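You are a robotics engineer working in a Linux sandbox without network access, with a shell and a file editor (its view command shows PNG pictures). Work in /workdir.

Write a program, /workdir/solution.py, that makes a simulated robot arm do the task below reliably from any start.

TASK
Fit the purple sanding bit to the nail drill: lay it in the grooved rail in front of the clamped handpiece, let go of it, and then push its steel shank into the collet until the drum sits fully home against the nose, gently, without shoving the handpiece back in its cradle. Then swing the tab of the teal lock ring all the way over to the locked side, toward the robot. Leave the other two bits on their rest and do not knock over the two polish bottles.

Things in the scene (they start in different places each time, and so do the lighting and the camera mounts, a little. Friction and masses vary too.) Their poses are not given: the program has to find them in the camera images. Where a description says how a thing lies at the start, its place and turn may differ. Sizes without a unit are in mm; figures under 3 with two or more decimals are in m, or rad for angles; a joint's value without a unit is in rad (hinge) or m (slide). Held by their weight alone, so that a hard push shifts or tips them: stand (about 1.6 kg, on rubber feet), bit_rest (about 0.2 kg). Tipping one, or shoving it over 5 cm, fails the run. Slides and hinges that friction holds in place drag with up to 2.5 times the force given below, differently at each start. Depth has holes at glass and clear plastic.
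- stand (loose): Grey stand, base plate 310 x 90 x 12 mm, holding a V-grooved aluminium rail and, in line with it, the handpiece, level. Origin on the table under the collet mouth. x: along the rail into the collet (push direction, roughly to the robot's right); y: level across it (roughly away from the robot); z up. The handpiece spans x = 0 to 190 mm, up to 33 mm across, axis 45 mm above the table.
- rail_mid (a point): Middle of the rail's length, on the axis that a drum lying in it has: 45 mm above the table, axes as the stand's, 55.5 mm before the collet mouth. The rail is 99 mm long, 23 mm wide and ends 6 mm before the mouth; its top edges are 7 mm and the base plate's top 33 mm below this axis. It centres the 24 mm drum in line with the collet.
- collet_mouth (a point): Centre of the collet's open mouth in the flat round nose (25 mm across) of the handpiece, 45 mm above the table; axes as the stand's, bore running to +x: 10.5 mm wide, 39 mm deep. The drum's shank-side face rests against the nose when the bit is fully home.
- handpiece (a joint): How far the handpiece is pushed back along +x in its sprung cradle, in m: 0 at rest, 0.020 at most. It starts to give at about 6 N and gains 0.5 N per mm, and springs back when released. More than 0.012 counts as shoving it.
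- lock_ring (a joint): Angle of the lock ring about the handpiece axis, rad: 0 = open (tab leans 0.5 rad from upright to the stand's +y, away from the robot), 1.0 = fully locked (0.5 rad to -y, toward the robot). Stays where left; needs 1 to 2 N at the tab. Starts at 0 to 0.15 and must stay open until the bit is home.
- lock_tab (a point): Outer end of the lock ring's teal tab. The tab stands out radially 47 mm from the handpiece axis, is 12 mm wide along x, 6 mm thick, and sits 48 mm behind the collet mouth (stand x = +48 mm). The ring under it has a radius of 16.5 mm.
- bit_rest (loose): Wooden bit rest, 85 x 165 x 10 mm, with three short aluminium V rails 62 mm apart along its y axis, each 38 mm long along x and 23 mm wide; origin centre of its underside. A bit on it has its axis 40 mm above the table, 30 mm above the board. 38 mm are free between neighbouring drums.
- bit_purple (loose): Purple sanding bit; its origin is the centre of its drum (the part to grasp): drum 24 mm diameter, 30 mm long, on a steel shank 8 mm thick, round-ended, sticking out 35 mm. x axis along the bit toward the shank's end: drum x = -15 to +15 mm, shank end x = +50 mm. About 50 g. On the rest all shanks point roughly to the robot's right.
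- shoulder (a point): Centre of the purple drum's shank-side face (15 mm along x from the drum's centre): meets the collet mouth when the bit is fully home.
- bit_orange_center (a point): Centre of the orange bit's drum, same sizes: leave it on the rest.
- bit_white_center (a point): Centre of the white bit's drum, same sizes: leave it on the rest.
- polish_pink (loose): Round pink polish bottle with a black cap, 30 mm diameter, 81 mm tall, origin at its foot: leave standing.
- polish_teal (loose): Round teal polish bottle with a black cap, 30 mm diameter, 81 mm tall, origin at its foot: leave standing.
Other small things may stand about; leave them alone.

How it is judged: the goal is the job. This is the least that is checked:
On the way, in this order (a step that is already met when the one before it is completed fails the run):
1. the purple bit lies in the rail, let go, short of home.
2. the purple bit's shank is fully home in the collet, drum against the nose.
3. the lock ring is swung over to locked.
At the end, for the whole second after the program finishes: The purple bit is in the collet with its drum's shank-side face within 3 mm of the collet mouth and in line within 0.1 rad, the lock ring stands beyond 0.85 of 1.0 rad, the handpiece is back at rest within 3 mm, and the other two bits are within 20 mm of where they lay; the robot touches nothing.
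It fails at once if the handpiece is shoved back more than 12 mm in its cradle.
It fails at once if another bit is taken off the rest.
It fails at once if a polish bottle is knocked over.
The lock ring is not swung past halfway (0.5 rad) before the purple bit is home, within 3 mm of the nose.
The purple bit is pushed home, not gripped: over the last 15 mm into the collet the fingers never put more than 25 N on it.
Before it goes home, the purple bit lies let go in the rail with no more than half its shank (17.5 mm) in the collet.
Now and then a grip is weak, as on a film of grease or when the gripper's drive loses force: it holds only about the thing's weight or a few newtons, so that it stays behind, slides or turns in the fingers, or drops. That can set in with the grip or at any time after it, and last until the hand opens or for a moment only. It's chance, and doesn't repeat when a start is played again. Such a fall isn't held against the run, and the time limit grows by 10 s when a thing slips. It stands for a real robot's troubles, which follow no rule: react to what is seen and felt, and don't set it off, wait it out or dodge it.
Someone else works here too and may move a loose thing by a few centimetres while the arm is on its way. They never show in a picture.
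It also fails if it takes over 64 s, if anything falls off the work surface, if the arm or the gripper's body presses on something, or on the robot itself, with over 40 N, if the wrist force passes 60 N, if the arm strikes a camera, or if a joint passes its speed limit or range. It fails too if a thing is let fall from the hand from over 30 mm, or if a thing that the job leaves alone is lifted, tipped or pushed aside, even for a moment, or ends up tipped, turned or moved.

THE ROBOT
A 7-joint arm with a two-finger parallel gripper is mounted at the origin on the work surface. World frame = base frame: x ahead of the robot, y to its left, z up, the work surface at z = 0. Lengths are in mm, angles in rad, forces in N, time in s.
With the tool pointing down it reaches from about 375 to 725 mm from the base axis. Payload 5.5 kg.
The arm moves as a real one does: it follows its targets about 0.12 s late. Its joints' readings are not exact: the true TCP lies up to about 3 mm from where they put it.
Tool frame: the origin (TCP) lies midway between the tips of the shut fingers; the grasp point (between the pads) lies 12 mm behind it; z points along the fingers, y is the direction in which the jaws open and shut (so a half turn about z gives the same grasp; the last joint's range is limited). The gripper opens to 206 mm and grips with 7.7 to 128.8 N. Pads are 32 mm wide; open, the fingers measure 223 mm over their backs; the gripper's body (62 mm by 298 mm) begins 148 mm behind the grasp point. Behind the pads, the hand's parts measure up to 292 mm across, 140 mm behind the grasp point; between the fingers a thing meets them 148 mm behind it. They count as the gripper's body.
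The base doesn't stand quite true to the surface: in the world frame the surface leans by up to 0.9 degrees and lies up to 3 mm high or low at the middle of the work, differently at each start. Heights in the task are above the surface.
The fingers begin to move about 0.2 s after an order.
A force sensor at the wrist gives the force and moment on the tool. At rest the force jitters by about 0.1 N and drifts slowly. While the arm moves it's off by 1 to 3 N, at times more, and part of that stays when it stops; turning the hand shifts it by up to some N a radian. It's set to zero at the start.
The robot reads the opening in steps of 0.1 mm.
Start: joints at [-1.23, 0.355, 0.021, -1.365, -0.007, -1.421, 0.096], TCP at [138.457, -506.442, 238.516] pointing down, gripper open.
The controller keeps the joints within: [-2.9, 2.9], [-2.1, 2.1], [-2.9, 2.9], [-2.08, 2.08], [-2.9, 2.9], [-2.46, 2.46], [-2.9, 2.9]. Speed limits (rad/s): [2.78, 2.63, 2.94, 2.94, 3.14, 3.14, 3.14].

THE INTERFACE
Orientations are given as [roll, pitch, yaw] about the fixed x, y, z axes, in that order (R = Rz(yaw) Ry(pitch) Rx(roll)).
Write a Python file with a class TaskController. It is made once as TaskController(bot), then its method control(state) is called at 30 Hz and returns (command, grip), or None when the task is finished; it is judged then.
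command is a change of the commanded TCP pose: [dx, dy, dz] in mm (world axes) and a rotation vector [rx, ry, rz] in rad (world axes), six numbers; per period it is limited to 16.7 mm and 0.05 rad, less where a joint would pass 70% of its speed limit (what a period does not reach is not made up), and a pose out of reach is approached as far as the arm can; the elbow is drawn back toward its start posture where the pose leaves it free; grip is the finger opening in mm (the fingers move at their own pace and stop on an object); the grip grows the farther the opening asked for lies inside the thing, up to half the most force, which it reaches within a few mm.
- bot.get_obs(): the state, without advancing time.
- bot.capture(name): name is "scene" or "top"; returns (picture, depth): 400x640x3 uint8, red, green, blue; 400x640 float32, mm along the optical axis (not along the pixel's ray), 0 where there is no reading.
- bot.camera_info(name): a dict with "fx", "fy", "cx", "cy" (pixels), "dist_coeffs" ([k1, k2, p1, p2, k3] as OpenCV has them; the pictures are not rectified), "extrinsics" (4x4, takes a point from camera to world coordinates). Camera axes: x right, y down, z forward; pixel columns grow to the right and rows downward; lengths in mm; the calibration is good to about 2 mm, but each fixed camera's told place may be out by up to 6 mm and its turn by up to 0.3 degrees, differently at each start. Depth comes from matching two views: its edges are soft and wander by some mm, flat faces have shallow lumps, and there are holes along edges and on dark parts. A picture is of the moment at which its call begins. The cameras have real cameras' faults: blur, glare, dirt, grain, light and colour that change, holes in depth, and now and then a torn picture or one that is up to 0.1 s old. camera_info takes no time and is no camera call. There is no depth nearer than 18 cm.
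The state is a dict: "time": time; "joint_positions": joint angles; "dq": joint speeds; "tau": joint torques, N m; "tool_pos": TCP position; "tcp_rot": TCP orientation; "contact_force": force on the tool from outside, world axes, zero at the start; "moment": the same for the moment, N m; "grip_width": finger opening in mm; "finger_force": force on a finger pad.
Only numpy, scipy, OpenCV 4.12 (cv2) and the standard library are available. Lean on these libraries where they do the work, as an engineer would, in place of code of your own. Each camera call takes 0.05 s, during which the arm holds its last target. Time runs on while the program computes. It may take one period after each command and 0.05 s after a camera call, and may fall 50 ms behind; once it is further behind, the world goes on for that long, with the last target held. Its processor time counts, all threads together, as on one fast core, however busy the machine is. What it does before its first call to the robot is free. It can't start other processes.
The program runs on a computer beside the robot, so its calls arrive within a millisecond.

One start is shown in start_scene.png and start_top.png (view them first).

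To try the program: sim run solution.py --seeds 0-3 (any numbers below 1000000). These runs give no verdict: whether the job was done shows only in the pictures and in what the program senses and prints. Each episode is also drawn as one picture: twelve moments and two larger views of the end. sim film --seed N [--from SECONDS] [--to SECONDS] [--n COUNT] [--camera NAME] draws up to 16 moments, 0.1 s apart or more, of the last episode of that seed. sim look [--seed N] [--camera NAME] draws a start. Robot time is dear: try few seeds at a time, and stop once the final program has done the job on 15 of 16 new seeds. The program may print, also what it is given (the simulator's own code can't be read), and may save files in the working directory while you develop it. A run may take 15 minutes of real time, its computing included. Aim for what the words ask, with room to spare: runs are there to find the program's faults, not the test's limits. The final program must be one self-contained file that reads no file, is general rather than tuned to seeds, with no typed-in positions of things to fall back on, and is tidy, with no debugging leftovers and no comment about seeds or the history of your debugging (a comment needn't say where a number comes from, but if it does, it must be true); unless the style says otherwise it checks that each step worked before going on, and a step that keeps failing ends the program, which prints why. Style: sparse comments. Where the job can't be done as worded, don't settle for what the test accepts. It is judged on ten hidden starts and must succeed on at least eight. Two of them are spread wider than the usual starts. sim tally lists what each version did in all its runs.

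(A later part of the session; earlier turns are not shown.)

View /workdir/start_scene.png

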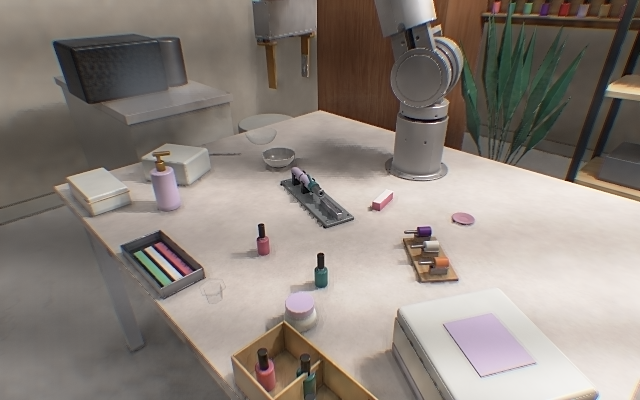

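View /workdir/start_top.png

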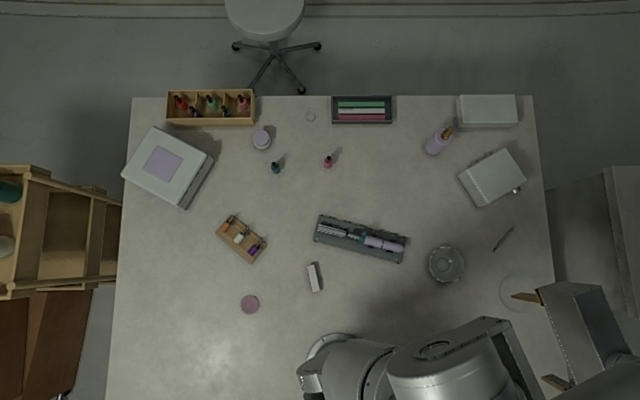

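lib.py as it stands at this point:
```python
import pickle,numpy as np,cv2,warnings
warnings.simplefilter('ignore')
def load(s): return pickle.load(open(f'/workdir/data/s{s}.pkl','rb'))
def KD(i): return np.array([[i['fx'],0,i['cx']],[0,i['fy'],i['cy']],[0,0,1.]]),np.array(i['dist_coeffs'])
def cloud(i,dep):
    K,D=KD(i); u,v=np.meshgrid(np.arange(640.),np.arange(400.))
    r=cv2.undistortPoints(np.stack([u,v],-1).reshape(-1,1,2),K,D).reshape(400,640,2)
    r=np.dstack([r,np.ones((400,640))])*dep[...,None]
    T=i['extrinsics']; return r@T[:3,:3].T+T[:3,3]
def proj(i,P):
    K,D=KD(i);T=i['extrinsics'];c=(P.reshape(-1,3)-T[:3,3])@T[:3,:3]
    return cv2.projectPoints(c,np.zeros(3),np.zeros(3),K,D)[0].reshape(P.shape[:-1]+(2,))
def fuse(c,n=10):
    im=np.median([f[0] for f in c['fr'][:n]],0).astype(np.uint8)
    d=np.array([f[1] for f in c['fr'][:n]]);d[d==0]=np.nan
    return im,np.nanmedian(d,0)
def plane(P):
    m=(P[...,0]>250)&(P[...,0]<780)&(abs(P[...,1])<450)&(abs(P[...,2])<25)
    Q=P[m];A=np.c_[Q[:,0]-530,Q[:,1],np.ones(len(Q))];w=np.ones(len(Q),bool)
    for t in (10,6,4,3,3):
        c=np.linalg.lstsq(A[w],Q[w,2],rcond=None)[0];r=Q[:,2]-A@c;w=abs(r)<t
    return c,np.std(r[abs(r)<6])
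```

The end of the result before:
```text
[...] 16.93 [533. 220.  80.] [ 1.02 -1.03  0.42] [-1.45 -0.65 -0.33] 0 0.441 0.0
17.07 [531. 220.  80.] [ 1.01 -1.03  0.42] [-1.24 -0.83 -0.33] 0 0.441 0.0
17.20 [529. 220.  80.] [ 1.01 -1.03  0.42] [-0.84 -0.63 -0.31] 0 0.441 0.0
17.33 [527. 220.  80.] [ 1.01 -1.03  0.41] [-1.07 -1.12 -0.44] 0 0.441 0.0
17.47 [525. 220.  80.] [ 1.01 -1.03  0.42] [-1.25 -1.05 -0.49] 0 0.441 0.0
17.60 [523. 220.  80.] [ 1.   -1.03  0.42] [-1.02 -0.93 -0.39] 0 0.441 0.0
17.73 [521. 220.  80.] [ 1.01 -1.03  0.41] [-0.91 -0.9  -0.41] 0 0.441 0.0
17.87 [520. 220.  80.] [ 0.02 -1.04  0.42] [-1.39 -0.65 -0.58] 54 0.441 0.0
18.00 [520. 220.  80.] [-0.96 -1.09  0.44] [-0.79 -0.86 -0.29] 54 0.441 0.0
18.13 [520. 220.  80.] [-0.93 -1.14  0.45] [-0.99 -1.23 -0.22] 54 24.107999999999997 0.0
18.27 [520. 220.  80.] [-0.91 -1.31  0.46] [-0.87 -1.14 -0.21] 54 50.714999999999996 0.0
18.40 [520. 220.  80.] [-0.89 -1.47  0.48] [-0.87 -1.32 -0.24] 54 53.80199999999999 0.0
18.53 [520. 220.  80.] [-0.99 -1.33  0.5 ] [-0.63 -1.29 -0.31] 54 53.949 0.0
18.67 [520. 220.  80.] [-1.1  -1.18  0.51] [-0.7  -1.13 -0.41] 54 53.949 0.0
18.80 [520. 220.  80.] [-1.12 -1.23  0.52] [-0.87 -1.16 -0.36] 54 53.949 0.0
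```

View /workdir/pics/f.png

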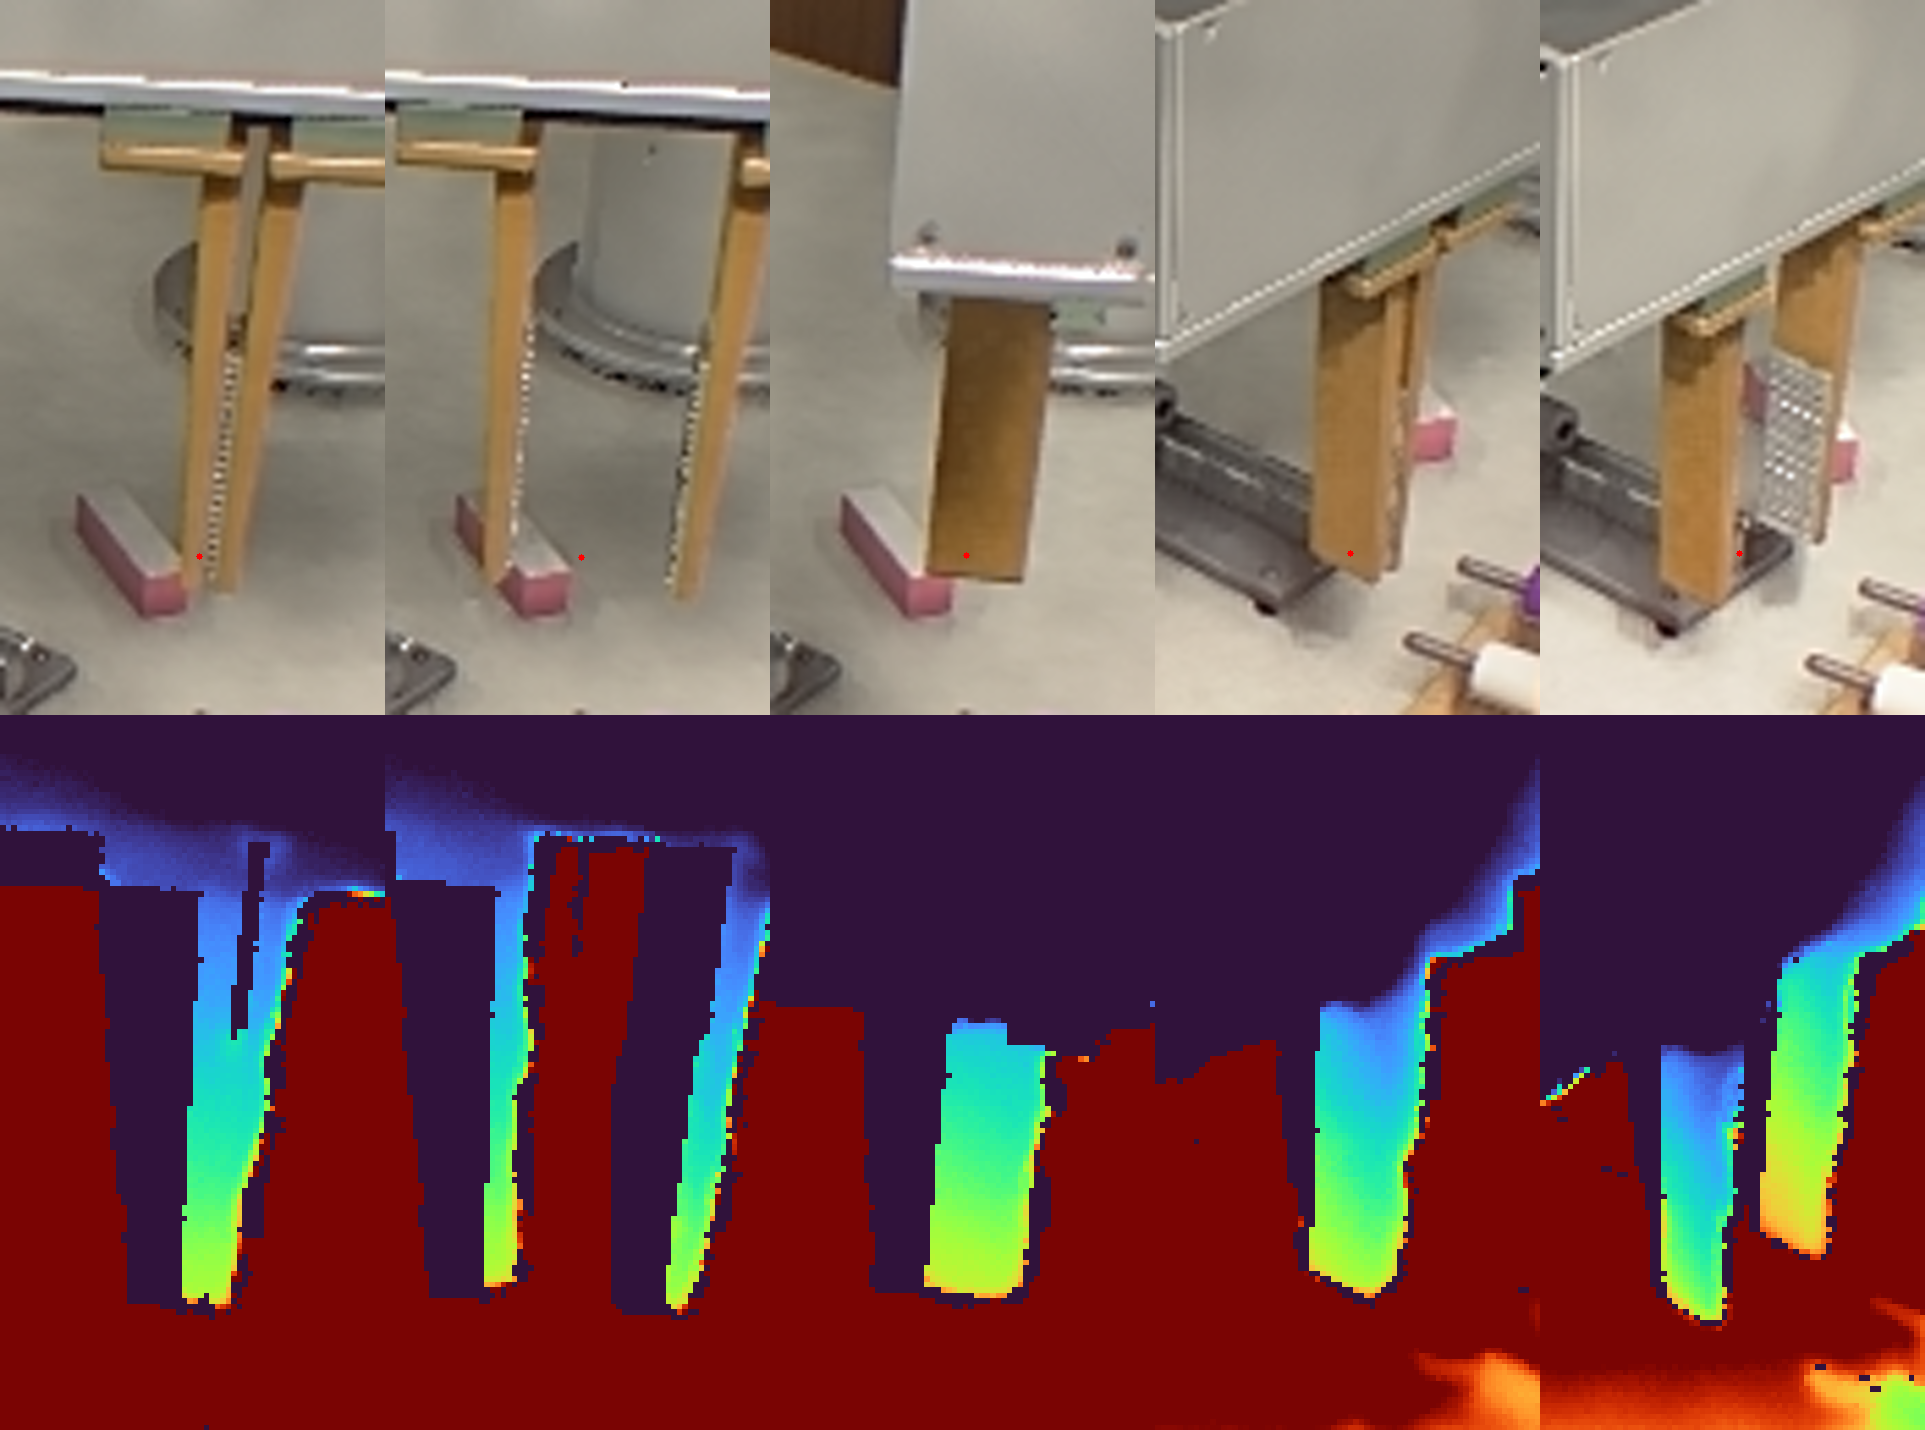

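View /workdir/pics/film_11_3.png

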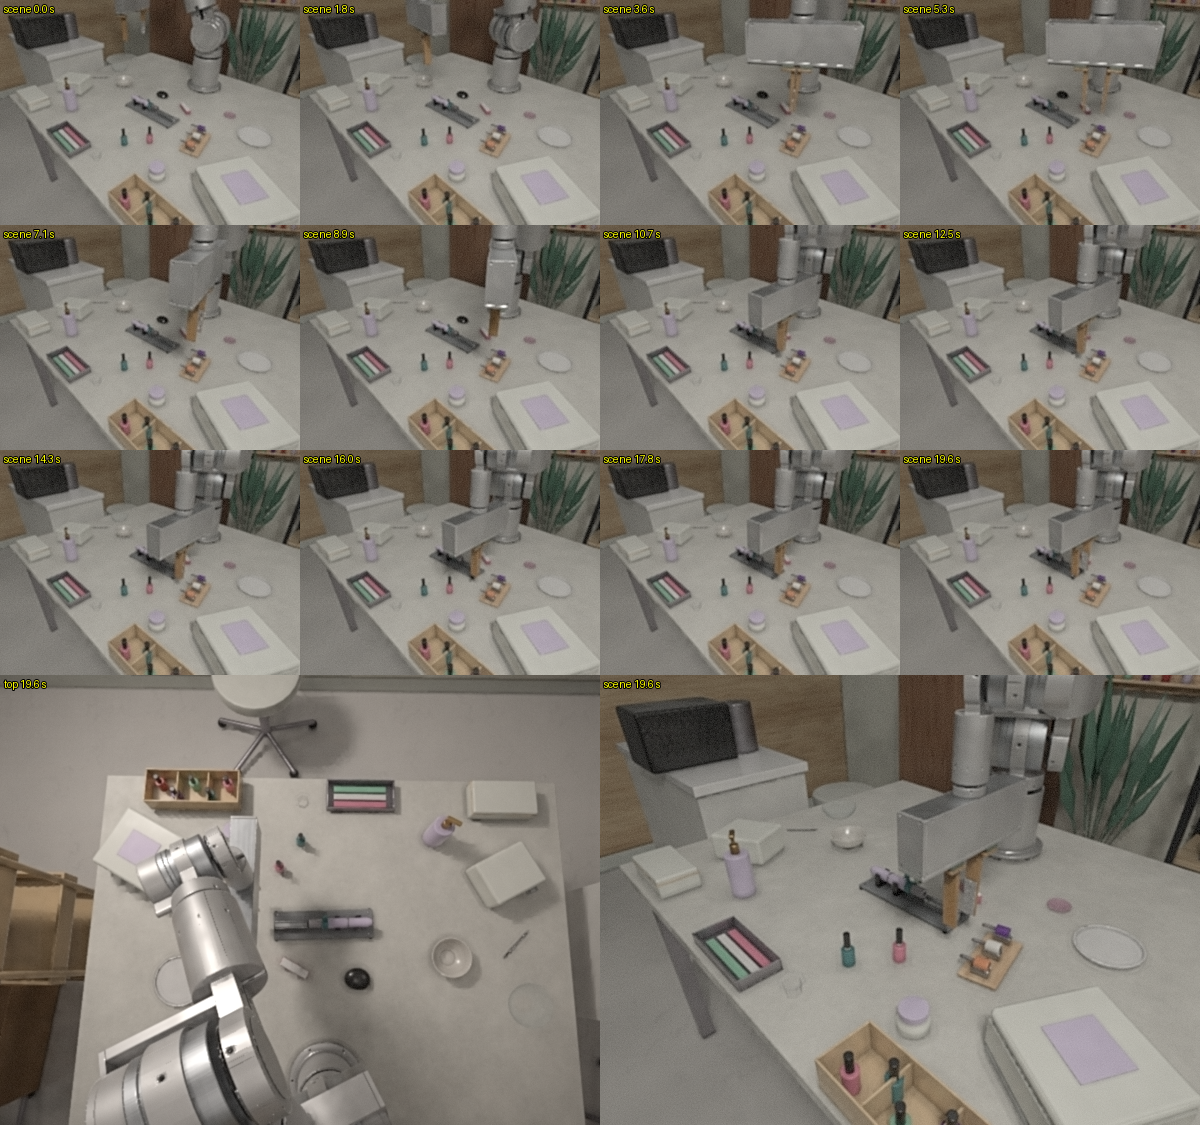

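```bash
cd /workdir; cat > vis.py <<'E'
import itertools

import cv2
import numpy as np
from scipy import ndimage, optimize
from scipy.spatial import ConvexHull
from scipy.spatial.transform import Rotation

DRUM_R = 12.0
AXIS_H = 45.0
REST_H = 40.0
TAB_X = 48.0
FINGER_T = 8.5


def pose(position=(0, 0, 0), rotvec=(0, 0, 0)):
    T = np.eye(4)
    T[:3, :3] = cv2.Rodrigues(np.array(rotvec, float))[0]
    T[:3, 3] = position
    return T


def apply(T, points):
    return np.asarray(points, float) @ T[:3, :3].T + T[:3, 3]


def local(T, points):
    return (np.asarray(points, float) - T[:3, 3]) @ T[:3, :3]


def yaw_of(T):
    return np.arctan2(T[1, 0], T[0, 0])


def box(xs, ys, zs):
    return np.array(list(itertools.product(xs, ys, zs)), float)


def rod(sections, height=0.0):
    """Corners of a round body along x, from (x, radius) sections."""
    turn = np.linspace(0, 2 * np.pi, 24, endpoint=False)
    return np.array([(x, r * np.cos(a), height + r * np.sin(a)) for x, r in sections for a in turn])


def finger_shapes(opening):
    y = opening / 2
    finger = np.vstack([box((-16, 16), (y, y + 7.5), (0,)), box((-16, 16), (y, y + 14), (-130,))])
    return [finger, finger * (1, -1, 1)]


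BIT = [rod([(-15, DRUM_R), (15, DRUM_R)]), rod([(15, 4), (47, 4), (50, 1.5)])]
STAND = [box((-115, 195), (-45, 45), (4, 12)),
         box((-105, -6), (-11.5, 11.5), (12, 38)),
         rod([(0, 12.5), (40, 12.5)], AXIS_H),
         rod([(56, 16), (175, 16), (190, 8)], AXIS_H)]


class Camera:
    def __init__(self, bot, name):
        self.bot, self.name = bot, name
        info = bot.camera_info(name)
        self.K = np.array([[info["fx"], 0, info["cx"]], [0, info["fy"], info["cy"]], [0, 0, 1]])
        self.dist = np.array(info["dist_coeffs"], float)
        self.T = np.array(info["extrinsics"], float)
        pixels = np.mgrid[:640, :400].T.astype(np.float32)
        flat = cv2.undistortPoints(pixels.reshape(-1, 1, 2), self.K, self.dist).reshape(400, 640, 2)
        self.rays = (np.dstack([flat, np.ones((400, 640))]) @ self.T[:3, :3].T).astype(np.float32)
        self.table = None

    def look(self, count=3):
        pictures, depths = zip(*(self.bot.capture(self.name) for _ in range(count)))
        pictures = np.array(pictures, np.float32)
        pictures /= pictures[:, 130:320:4, 150:500:4].mean(axis=(1, 2), keepdims=True)
        self.picture = (pictures.sum(0) - pictures.max(0) - pictures.min(0)) / (count - 2)
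        readings = np.count_nonzero(depths, axis=0)
        self.depth = np.sum(depths, axis=0) / np.where(readings, readings, np.nan).astype(np.float32)
        self.cloud = self.rays * self.depth[..., None] + self.T[:3, 3].astype(np.float32)
        if self.table is None:
            self.table = self.fit_table()

    def fit_table(self):
        points = self.cloud[::3, ::3].reshape(-1, 3).astype(float)
        reach = np.hypot(points[:, 0], points[:, 1])
        points = points[(points[:, 0] > 250) & (reach < 800) & (abs(points[:, 2]) < 25)]
        A, z = np.c_[points[:, :2], np.ones(len(points))], points[:, 2]
        near = np.ones(len(z), bool)
        for band in (10, 6, 4, 4, 4, 4):
            plane = np.linalg.lstsq(A[near], z[near], rcond=None)[0]
            near = abs(z - A @ plane) < band
        return pose((0, 0, plane[2]), (plane[1], -plane[0], 0))

    def project(self, points):
        p = local(self.T, points)
        flat = p[..., :2] / p[..., 2:]
        r2 = (flat ** 2).sum(-1, keepdims=True)
        k1, k2, p1, p2, k3 = self.dist
        flat = flat * (1 + r2 * (k1 + r2 * (k2 + r2 * k3)) + 2 * flat @ [[p2], [p1]]) + r2 * (p2, p1)
        return flat * self.K.diagonal()[:2] + self.K[:2, 2]

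    def sight(self, point):
        ray = point - self.T[:3, 3]
        return ray / np.linalg.norm(ray)

    def outline(self, shapes, T):
        """Visible silhouette points of convex shapes at pose T, and their normals in the picture."""
        hulls = [ConvexHull(self.project(apply(T, shape))) for shape in shapes]
        points, normals = [], []
        for shape, hull in zip(shapes, hulls):
            for (a, b), side in zip(hull.simplices, hull.equations):
                steps = int(np.linalg.norm(hull.points[a] - hull.points[b]) + 0.5)
                points += [shape[a] + (shape[b] - shape[a]) * (i + 0.5) / steps for i in range(steps)]
                normals += [side[:2]] * steps
        points, normals = np.array(points), np.array(normals)
        placed = apply(T, points)
        nearest = cv2.erode(np.nan_to_num(self.depth, nan=1e4), np.ones((3, 3)))
        seen = sample(nearest, self.project(placed)) > local(self.T, placed)[:, 2] - 45
        return points[seen], normals[seen]

    def contrast(self, pixels, normals):
        step = sample(self.picture, pixels + 0.7 * normals) - sample(self.picture, pixels - 0.7 * normals)
        grey = step.mean(-1, keepdims=True)
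        return np.sqrt(np.linalg.norm(grey + 3 * (step - grey), axis=-1) + 0.05).mean(-1)

    def fit(self, shapes, place, spans, steps):
        """The pose place(*values), values within +-spans, whose silhouette lies best on the picture's edges."""
        spans, steps = np.array(spans, float), np.array(steps, float)
        best = np.zeros(len(spans))
        for _ in range(4):
            points, normals = self.outline(shapes, place(*best))
            grid = best + np.array(list(itertools.product(*(np.arange(-s, s + d / 2, d) for s, d in zip(spans, steps)))))
            scores = self.contrast(self.project(np.array([apply(place(*v), points) for v in grid])), normals)
            best = grid[scores.argmax()]
            spans = steps = steps / 2
        return place(*best), scores.max()


def sample(image, pixels):
    grid = pixels.reshape(-1, pixels.shape[-2], 2).astype(np.float32)
    return cv2.remap(image, grid, None, cv2.INTER_LINEAR).reshape(pixels.shape[:-1] + image.shape[2:])


CELL = 5.0
MAP_CORNER = np.array([200.0, -550.0])
MAP_SIZE = (140, 220)


def height_map(cameras):
    points = np.vstack([local(c.table, c.cloud.reshape(-1, 3)) for c in cameras])
    points = points[(points[:, 2] > -15) & (points[:, 2] < 70)]
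    cells = np.rint((points[:, :2] - MAP_CORNER) / CELL).astype(int)
    inside = ((cells >= 0) & (cells < MAP_SIZE)).all(1)
    index = np.ravel_multi_index(cells[inside].T, MAP_SIZE)
    count = np.bincount(index, minlength=np.prod(MAP_SIZE))
    total = np.bincount(index, points[inside, 2], np.prod(MAP_SIZE))
    return (total / np.where(count, count, np.nan)).reshape(MAP_SIZE)


def search_stand(cameras, yaws):
    heights = height_map(cameras)
    levels = np.array([0, 12, 33, 55])
    match = np.nan_to_num(np.exp(-((heights[..., None] - levels) / (6, 6, 10, 12)) ** 2) - 0.3).astype(np.float32)
    half = 36
    u, v = np.mgrid[-half:half + 1, -half:half + 1] * CELL
    found = []
    for yaw in yaws:
        x = u * np.cos(yaw) + v * np.sin(yaw) + 40
        y = abs(v * np.cos(yaw) - u * np.sin(yaw))
        ends = abs(x - 40)
        parts = np.dstack([(ends < 170) & (y < 62) & ((ends > 157) | (y > 47)), (ends < 153) & (y < 43) & (y > 22),
                           (x > -103) & (x < -8) & (y < 10), (x > 2) & (x < 185) & (y < 12)]).astype(np.float32)
        scores = cv2.matchTemplate(match, parts / parts.sum((0, 1)) / 4, cv2.TM_CCORR)
        _, score, _, (col, row) = cv2.minMaxLoc(scores)
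        found.append((score, yaw, *(MAP_CORNER + CELL * (np.array([row, col]) + half))))
    score, yaw, x, y = max(found)
    return pose((x, y, 0), (0, 0, yaw)) @ pose((-40, 0, 0)), score
E
cat > t1.py <<'E'
from vis import *
import lib,time
np.set_printoptions(precision=3,suppress=True,linewidth=200)
class Bot:
    def __init__(s,d): s.d=d;s.k={'top':0,'scene':0}
    def camera_info(s,n): return s.d[n]['info']
    def capture(s,n): s.k[n]+=1; f=s.d[n]['fr']; return f[(s.k[n]-1)%len(f)]
def draw(c,items,centre,w=60,h=40,z=6):
    u,v=c.project(centre).astype(int)
    im=cv2.getRectSubPix(np.clip(c.picture[...,::-1]*190,0,255).astype(np.uint8),(2*w+1,2*h+1),(float(u),float(v)))
    im=cv2.resize(im,None,fx=z,fy=z,interpolation=cv2.INTER_CUBIC)
    for sh,T in items:
        for p in c.project(apply(T,c.outline(sh,T)[0])): cv2.circle(im,tuple(((p-[u-w,v-h]+.5)*z).astype(int)),1,(0,0,255),-1)
    return im
def sheet(ims,n,name):
    ims=ims+[ims[0]*0]*(-len(ims)%n)
    cv2.imwrite('pics/'+name,np.vstack([np.hstack(ims[i:i+n]) for i in range(0,len(ims),n)]))
if __name__=='__main__':
  ims={'top':[],'scene':[]}
  for s in range(10):
    b=Bot(lib.load(s))
    for n in ims:
        c=Camera(b,n);t=time.process_time();c.look(5);t1=time.process_time()
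        S,sc=search_stand([c],np.arange(-2.6,-.5,.06));t2=time.process_time()
        T,e=c.fit(STAND,lambda x,y,a:c.table@S@pose((x+40,y,0),(0,0,a))@pose((-40,0,0)),(6,6,.045),(2,2,.015));t3=time.process_time()
        print(s,n,round(sc,2),S[:2,3],round(yaw_of(S),3),T[:3,3],round(yaw_of(T),4),e,np.diff([t,t1,t2,t3]))
        ims[n].append(draw(c,[(STAND,T)],apply(T,(30,0,20)),64,42,5))
  for n in ims: sheet(ims[n][:9],3,n+'.png')
E
python3 t1.py
```

View /workdir/pics/scene.png

View /workdir/pics/top.png

```text
0 top 0.51 [ 547.172 -146.897] -1.88 [ 544.259 -143.599    0.581] -1.8669 0.5848652 [0.027 0.499 0.059]
0 scene 0.37 [ 534.865 -141.236] -1.82 [ 539.66  -141.972    6.237] -1.8725 0.6010488 [0.019 0.495 0.039]
1 top 0.51 [638.531  53.321] -1.28 [634.565  55.037  -4.6  ] -1.2988 0.6774399 [0.02  0.48  0.044]
1 scene 0.31 [633.531  48.321] -1.28 [640.385  46.74   -7.935] -1.2838 0.6197603 [0.021 0.499 0.052]
2 top 0.49 [ 614.865 -156.236] -1.82 [ 612.476 -158.217   -2.591] -1.8181 0.614593 [0.024 0.492 0.046]
2 scene 0.38 [ 599.865 -161.236] -1.82 [ 603.886 -154.252  -11.851] -1.8181 0.64479965 [0.016 0.486 0.041]
3 top 0.49 [467.969  29.948] -1.52 [470.949  31.345   3.838] -1.535 0.62727076 [0.021 0.5   0.05 ]
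3 scene 0.31 [462.969  34.948] -1.52 [469.305  34.748  -5.146] -1.5481 0.6263391 [0.022 0.49  0.045]
4 top 0.52 [604.865 -31.236] -1.82 [601.897 -31.804  -5.479] -1.8462 0.5672019 [0.019 0.503 0.051]
4 scene 0.39 [599.865 -26.236] -1.82 [605.016 -30.398   6.345] -1.8275 0.5785178 [0.02  0.499 0.048]
5 top 0.46 [585.154  59.667] -1.7 [583.87   60.84   -6.192] -1.7019 0.65888005 [0.019 0.493 0.05 ]
5 scene 0.38 [580.154  54.667] -1.7 [586.951  59.837  -0.135] -1.7019 0.6916168 [0.021 0.492 0.049]
6 top 0.5 [ 492.766 -145.096] -1.64 [ 492.547 -147.593   10.33 ] -1.6456 0.65296966 [0.021 0.483 0.052]
6 scene 0.29 [ 490.368 -150.002] -1.58 [ 496.921 -149.374   -0.46 ] -1.6381 0.6407529 [0.021 0.497 0.04 ]
7 top 0.48 [587.523 -35.714] -1.76 [587.934 -32.264   8.978] -1.7543 0.64091855 [0.022 0.495 0.044]
7 scene 0.38 [580.154 -30.333] -1.7 [585.713 -28.081   1.384] -1.7431 0.63371795 [0.016 0.481 0.044]
8 top 0.53 [458.201 -70.582] -1.4 [460.579 -72.201   2.86 ] -1.4019 0.76962125 [0.018 0.487 0.043]
8 scene 0.25 [460.85  -71.061] -1.34 [468.464 -66.006   1.917] -1.3981 0.677807 [0.018 0.485 0.044]
9 top 0.49 [ 588.201 -160.582] -1.4 [ 584.874 -156.854   -6.539] -1.4094 0.5946411 [0.015 0.473 0.046]
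9 scene 0.28 [ 568.201 -155.582] -1.4 [ 574.732 -151.667   -3.9  ] -1.4094 0.7182502 [0.017 0.481 0.04 ]
```

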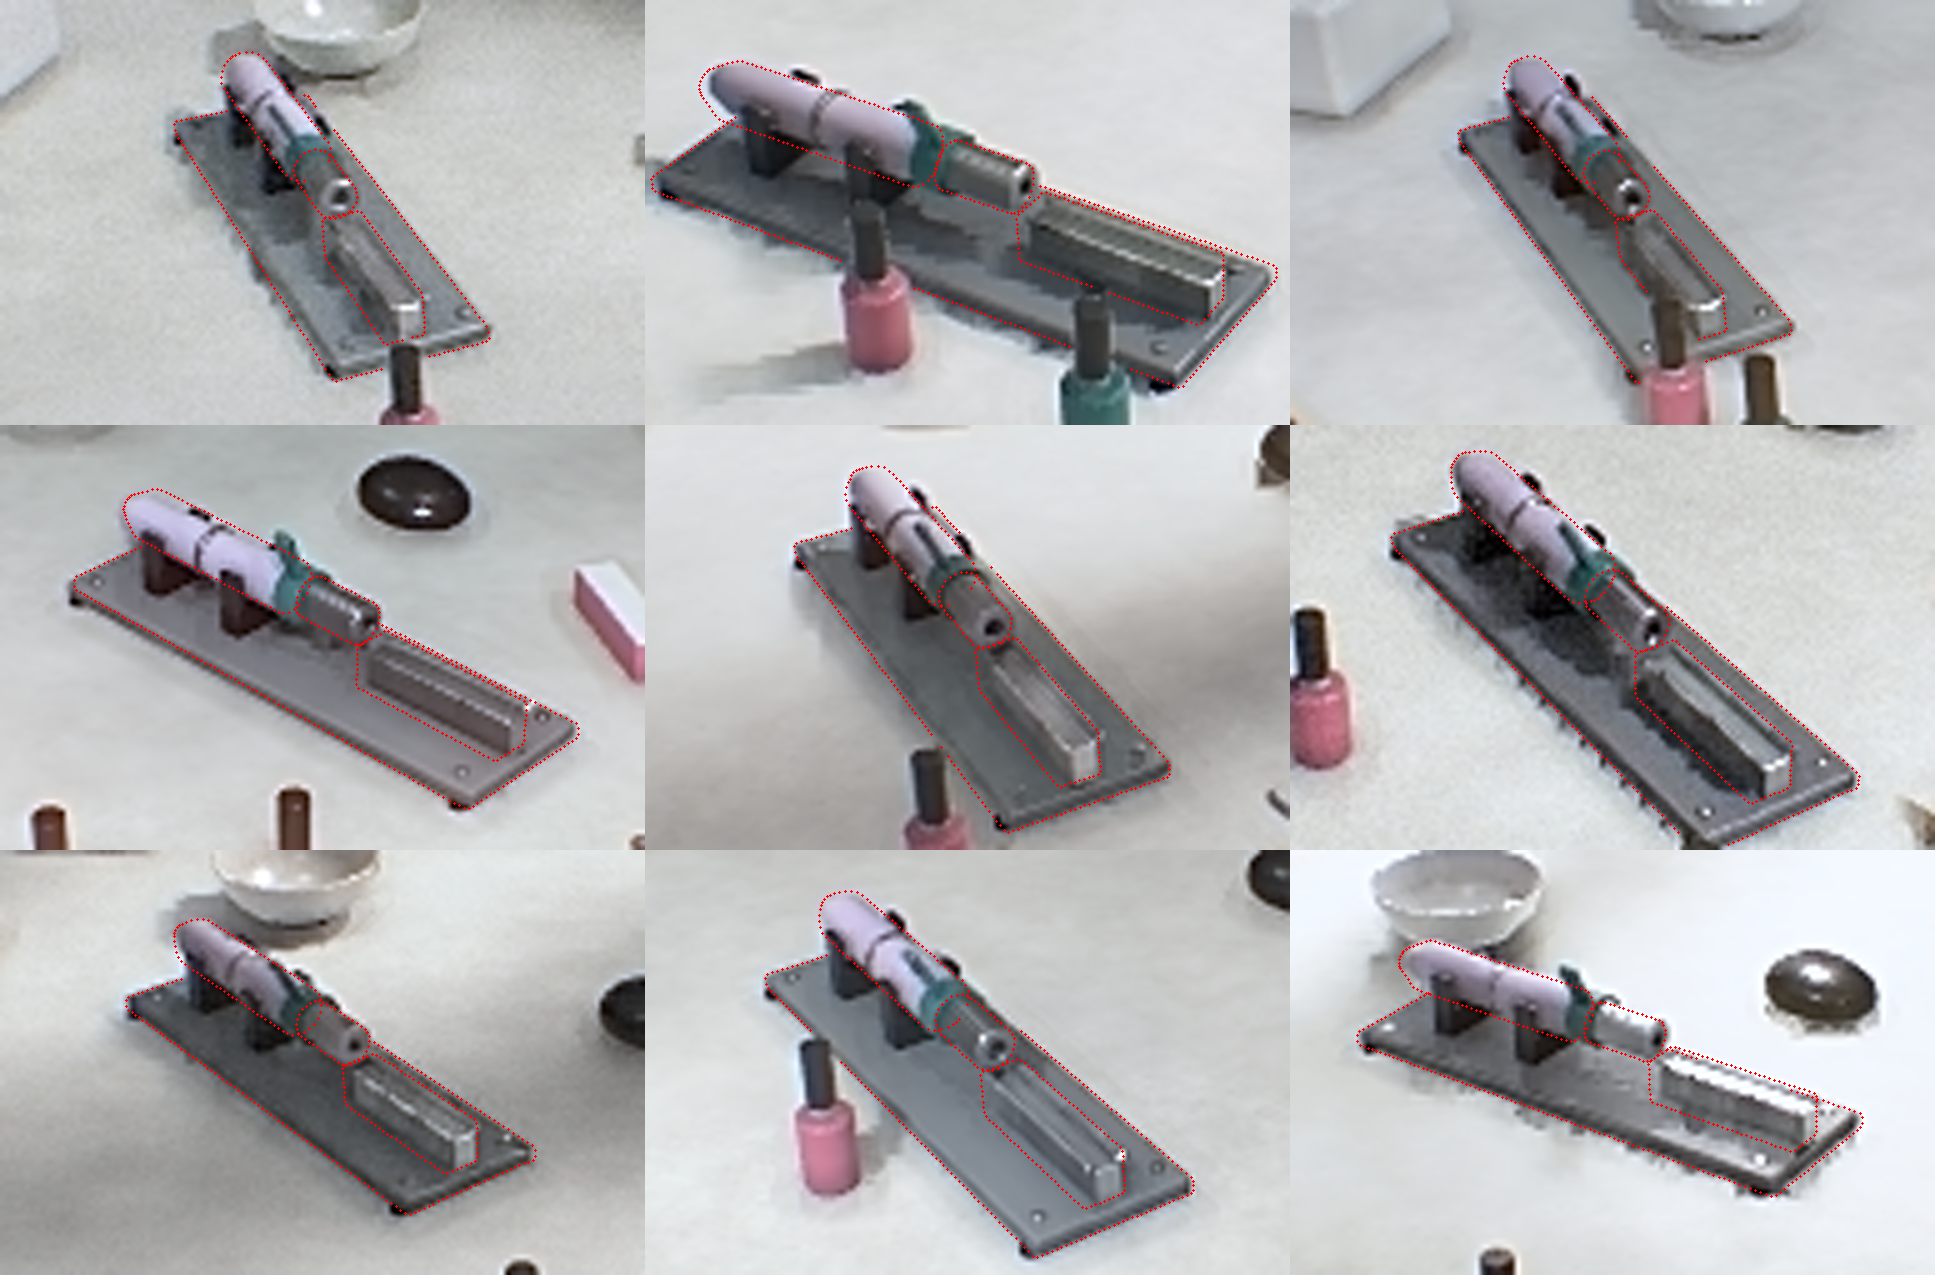

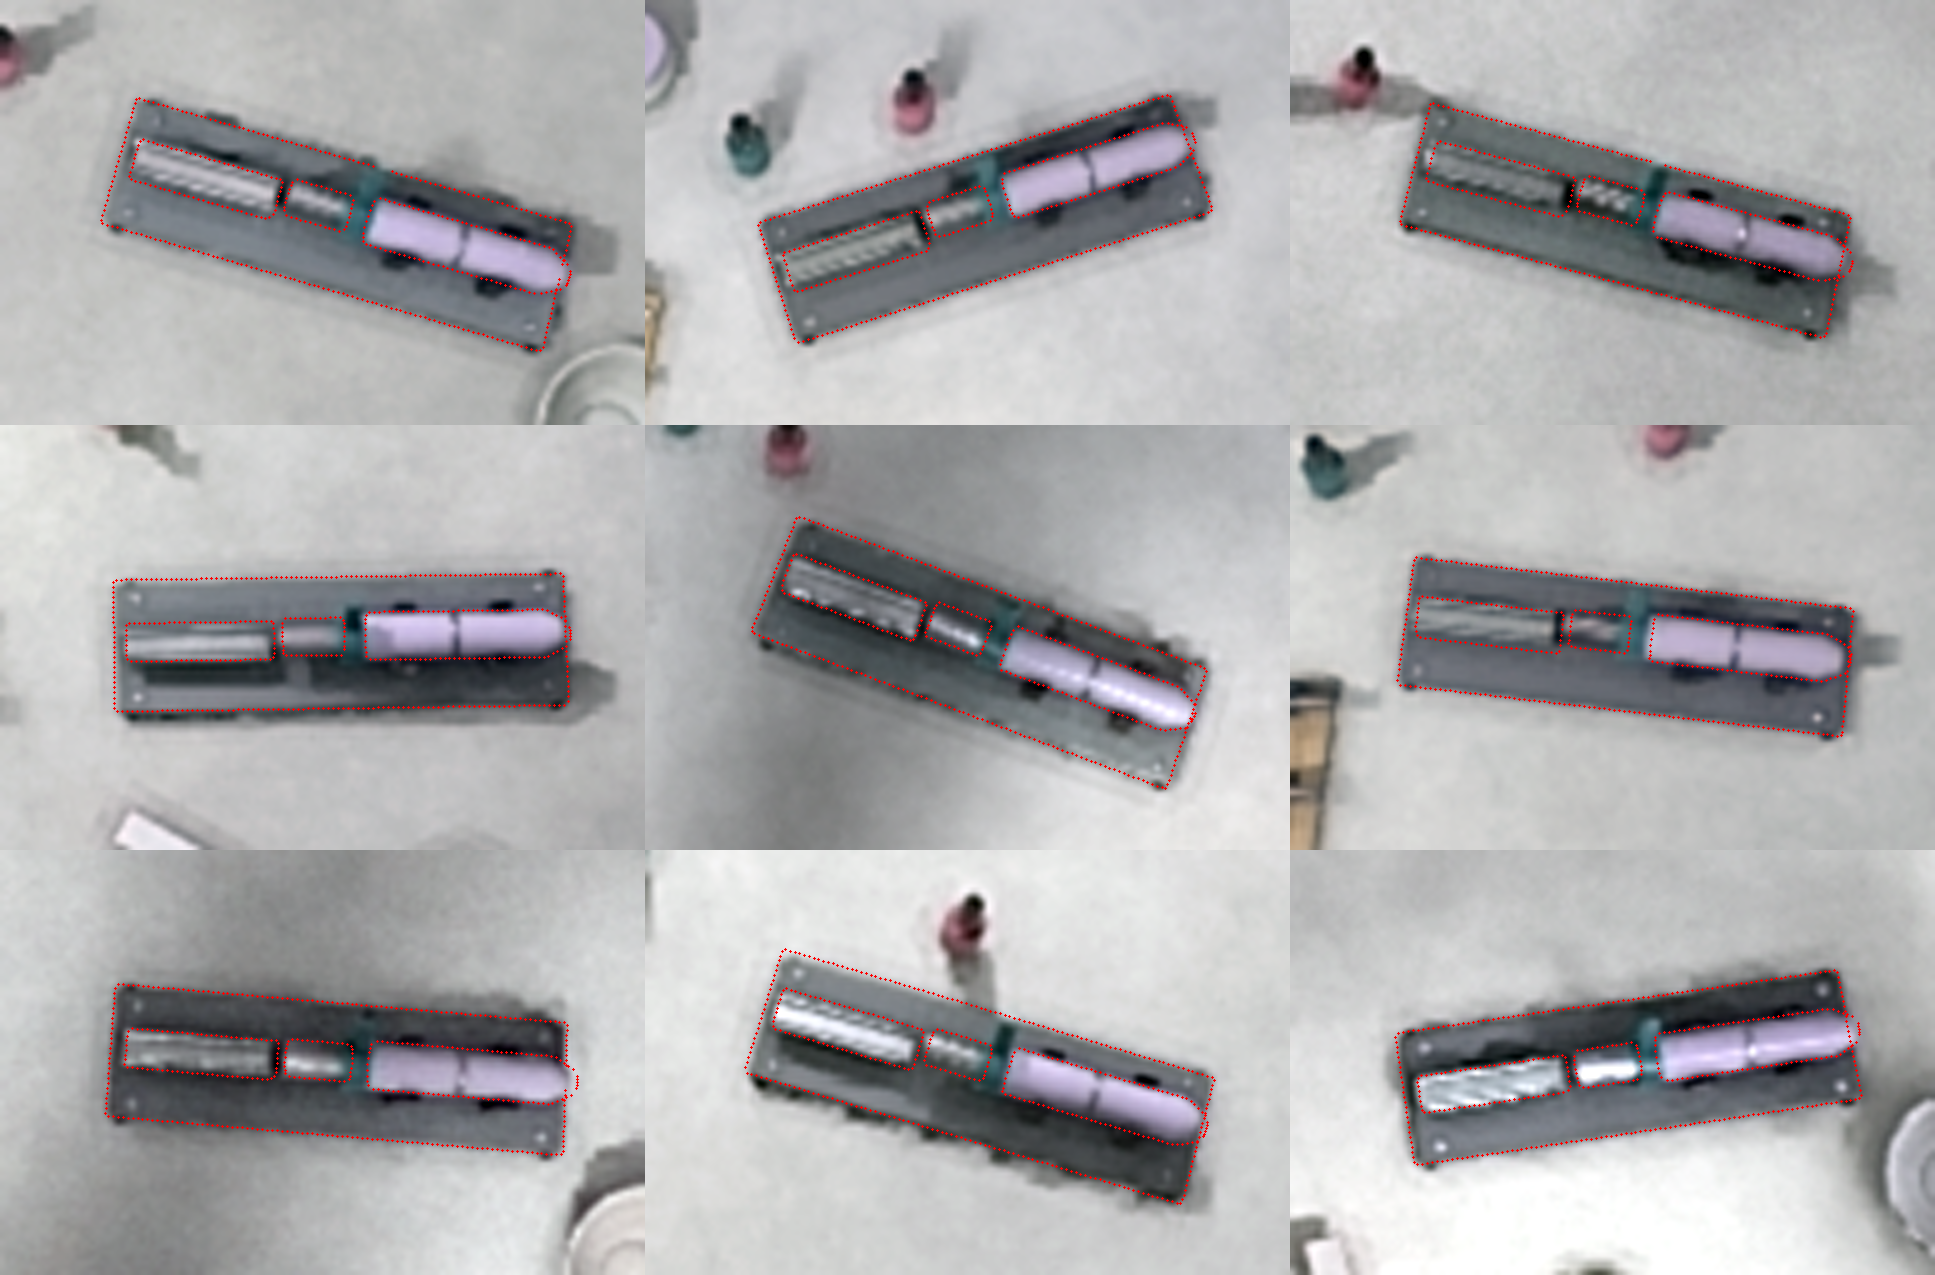

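```bash
cd /workdir; cat > t2.py <<'E'
from t1 import *
P=dict(x0=-115,x1=195,w=45,zb=5,zt=12,r=15.5,h0=56,h1=172,h2=187,r2=8,rn=12.5,bx=0,by=0,bz=45,br=5.25,hz=45)
def mk(p): return [box((p['x0'],p['x1']),(-p['w'],p['w']),(p['zb'],p['zt'])),rod([(0,p['rn']),(40,p['rn'])],45),rod([(p['h0'],p['r']),(p['h1'],p['r']),(p['h2'],p['r2'])],p['hz']),rod([(p['bx'],p['br'])],p['bz'])+(0,p['by'],0)]
C=[]
for s in range(10):
    b=Bot(lib.load(s))
    for n in ('top','scene'):
        c=Camera(b,n);c.look(8);S,sc=search_stand([c],np.arange(-2.1,-1,.06));C.append([c,c.table@S])
for it in range(3):
    for e in C:
        c,S=e;e[1]=c.fit(mk(P),lambda x,y,a:S@pose((x+40,y,0),(0,0,a))@pose((-40,0,0)),(6,6,.045),(2,2,.015))[0]
    for k in P:
        ds=np.arange(-5,5.1,.5)
        sc=np.array([[c.contrast(c.project(apply(T,o[0])),o[1]) for c,T in C for o in [c.outline([m for m,m0 in zip(mk({**P,k:P[k]+d}),mk({**P,k:99})) if not np.allclose(m,m0)],T)]] if k!='br' or d>-3 else [0]*20 for d in ds])
        a,b=ds[np.nanmean(sc[:,0::2],1).argmax()],ds[np.nanmean(sc[:,1::2],1).argmax()]
        if it!=1: print(k,P[k],'top',a,'scene',b,ds[sc[:,1::2].argmax(0)])
        if k in('zb','r','h0','h1','h2','r2'): P[k]+= b if k=='zb' else (a+b)/2
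    print(np.array([yaw_of(C[i][1])-yaw_of(C[i+1][1]) for i in range(0,20,2)]))
E
python3 t2.py
cat > t3.py <<'E'
from t1 import *
import pickle
ims=[]
for k in range(5):
    d=pickle.load(open(f'data/ex1_{k}.pkl','rb'));c=Camera(Bot(d),'scene');c.look(5);st=d['st']
    H=pose(st['tool_pos'],Rotation.from_euler('xyz',st['tcp_rot']).as_rotvec())
    r=c.sight(H[:3,3]);a=np.cross(r,(0,0,1));a/=np.linalg.norm(a);b=np.cross(a,r)
    sh=finger_shapes(st['grip_width'])
    T,e=c.fit(sh,lambda u,v:pose(u*a+v*b)@H,(16,16),(2,2));o=T[:3,3]-H[:3,3];print(o@a,o@b,e)
    ims.append(draw(c,[(sh,T)],apply(T,(0,0,-60)),24,48,8))
sheet(ims,5,'f.png')
E
python3 t3.py
```

View /workdir/pics/f.png

```text
x0 -115 top 0.5 scene 0.0 [ 0.   0.  -3.5  0.5  0.  -0.5  0.   0.   0.5 -1.5]
x1 195 top 1.5 scene 0.0 [ 0.  -0.5 -0.5  1.5  0.   0.5  3.   1.  -1.  -0.5]
w 45 top 1.5 scene 0.5 [-0.5  1.   0.   1.5 -0.5  0.   1.   0.   1.5  1. ]
zb 5 top -5.0 scene -1.0 [ 0.  -1.5 -2.  -1.   0.  -1.  -1.  -0.5 -1.  -1.5]
zt 12 top 4.5 scene 0.0 [ 0.   0.  -0.5  0.5 -0.5  0.   1.   0.   0.5  0. ]
r 15.5 top -1.5 scene -0.5 [ 0.  -1.   0.   0.   0.5 -0.5  0.  -0.5 -0.5 -1.5]
h0 56 top 0.5 scene -0.5 [ 1.   0.   3.5  0.5 -5.   0.5  3.5  4.  -5.   5. ]
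h1 172 top -1.5 scene -1.5 [ 4.5 -3.  -1.5 -2.   0.  -1.  -5.   5.   5.  -5. ]
h2 187 top -2.5 scene 1.0 [-5.   0.   1.5  1.   1.5  1.5  3.5 -3.5 -4.   0.5]
r2 8 top -2.0 scene 1.0 [-5.   0.   1.  -2.5  1.   1.  -2.5 -2.5 -2.5  0.5]
rn 12.5 top -5.0 scene 1.5 [-4.5  1.  -2.   0.5  0.   1.5 -1.   2.5  0.5  2.5]
5.7500000000000115 16.250000000000004 0.53842944
2.4999999999999756 -2.9999999999999987 0.58346176
3.000000000000012 -3.7499999999999982 0.83255804
0.9999999999999694 -3.000000000000018 0.552734
1.749999999999978 -2.7500000000000195 0.59144753
Traceback (most recent call last):
  File "/workdir/t2.py", line 14, in <module>
    sc=np.array([[c.contrast(c.project(apply(T,o[0])),o[1]) for c,T in C for o in [c.outline([m for m,m0 in zip(mk({**P,k:P[k]+d}),mk({**P,k:99})) if not np.allclose(m,m0)],T)]] if k!='br' or d>-3 else [0]*20 for d in ds])
                                                                                   ~~~~~~~~~^^^^^^^^^^^^^^^^^^^^^^^^^^^^^^^^^^^^^^^^^^^^^^^^^^^^^^^^^^^^^^^^^^^^^^^^^^^^^^^^^^^
  File "/workdir/vis.py", line 114, in outline
    placed = apply(T, points)
  File "/workdir/vis.py", line 24, in apply
    return np.asarray(points, float) @ T[:3, :3].T + T[:3, 3]
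           ~~~~~~~~~~~~~~~~~~~~~~~~~~^~~~~~~~~~~~~
ValueError: matmul: Input operand 1 has a mismatch in its core dimension 0, with gufunc signature (n?,k),(k,m?)->(n?,m?) (size 3 is different from 0)
```

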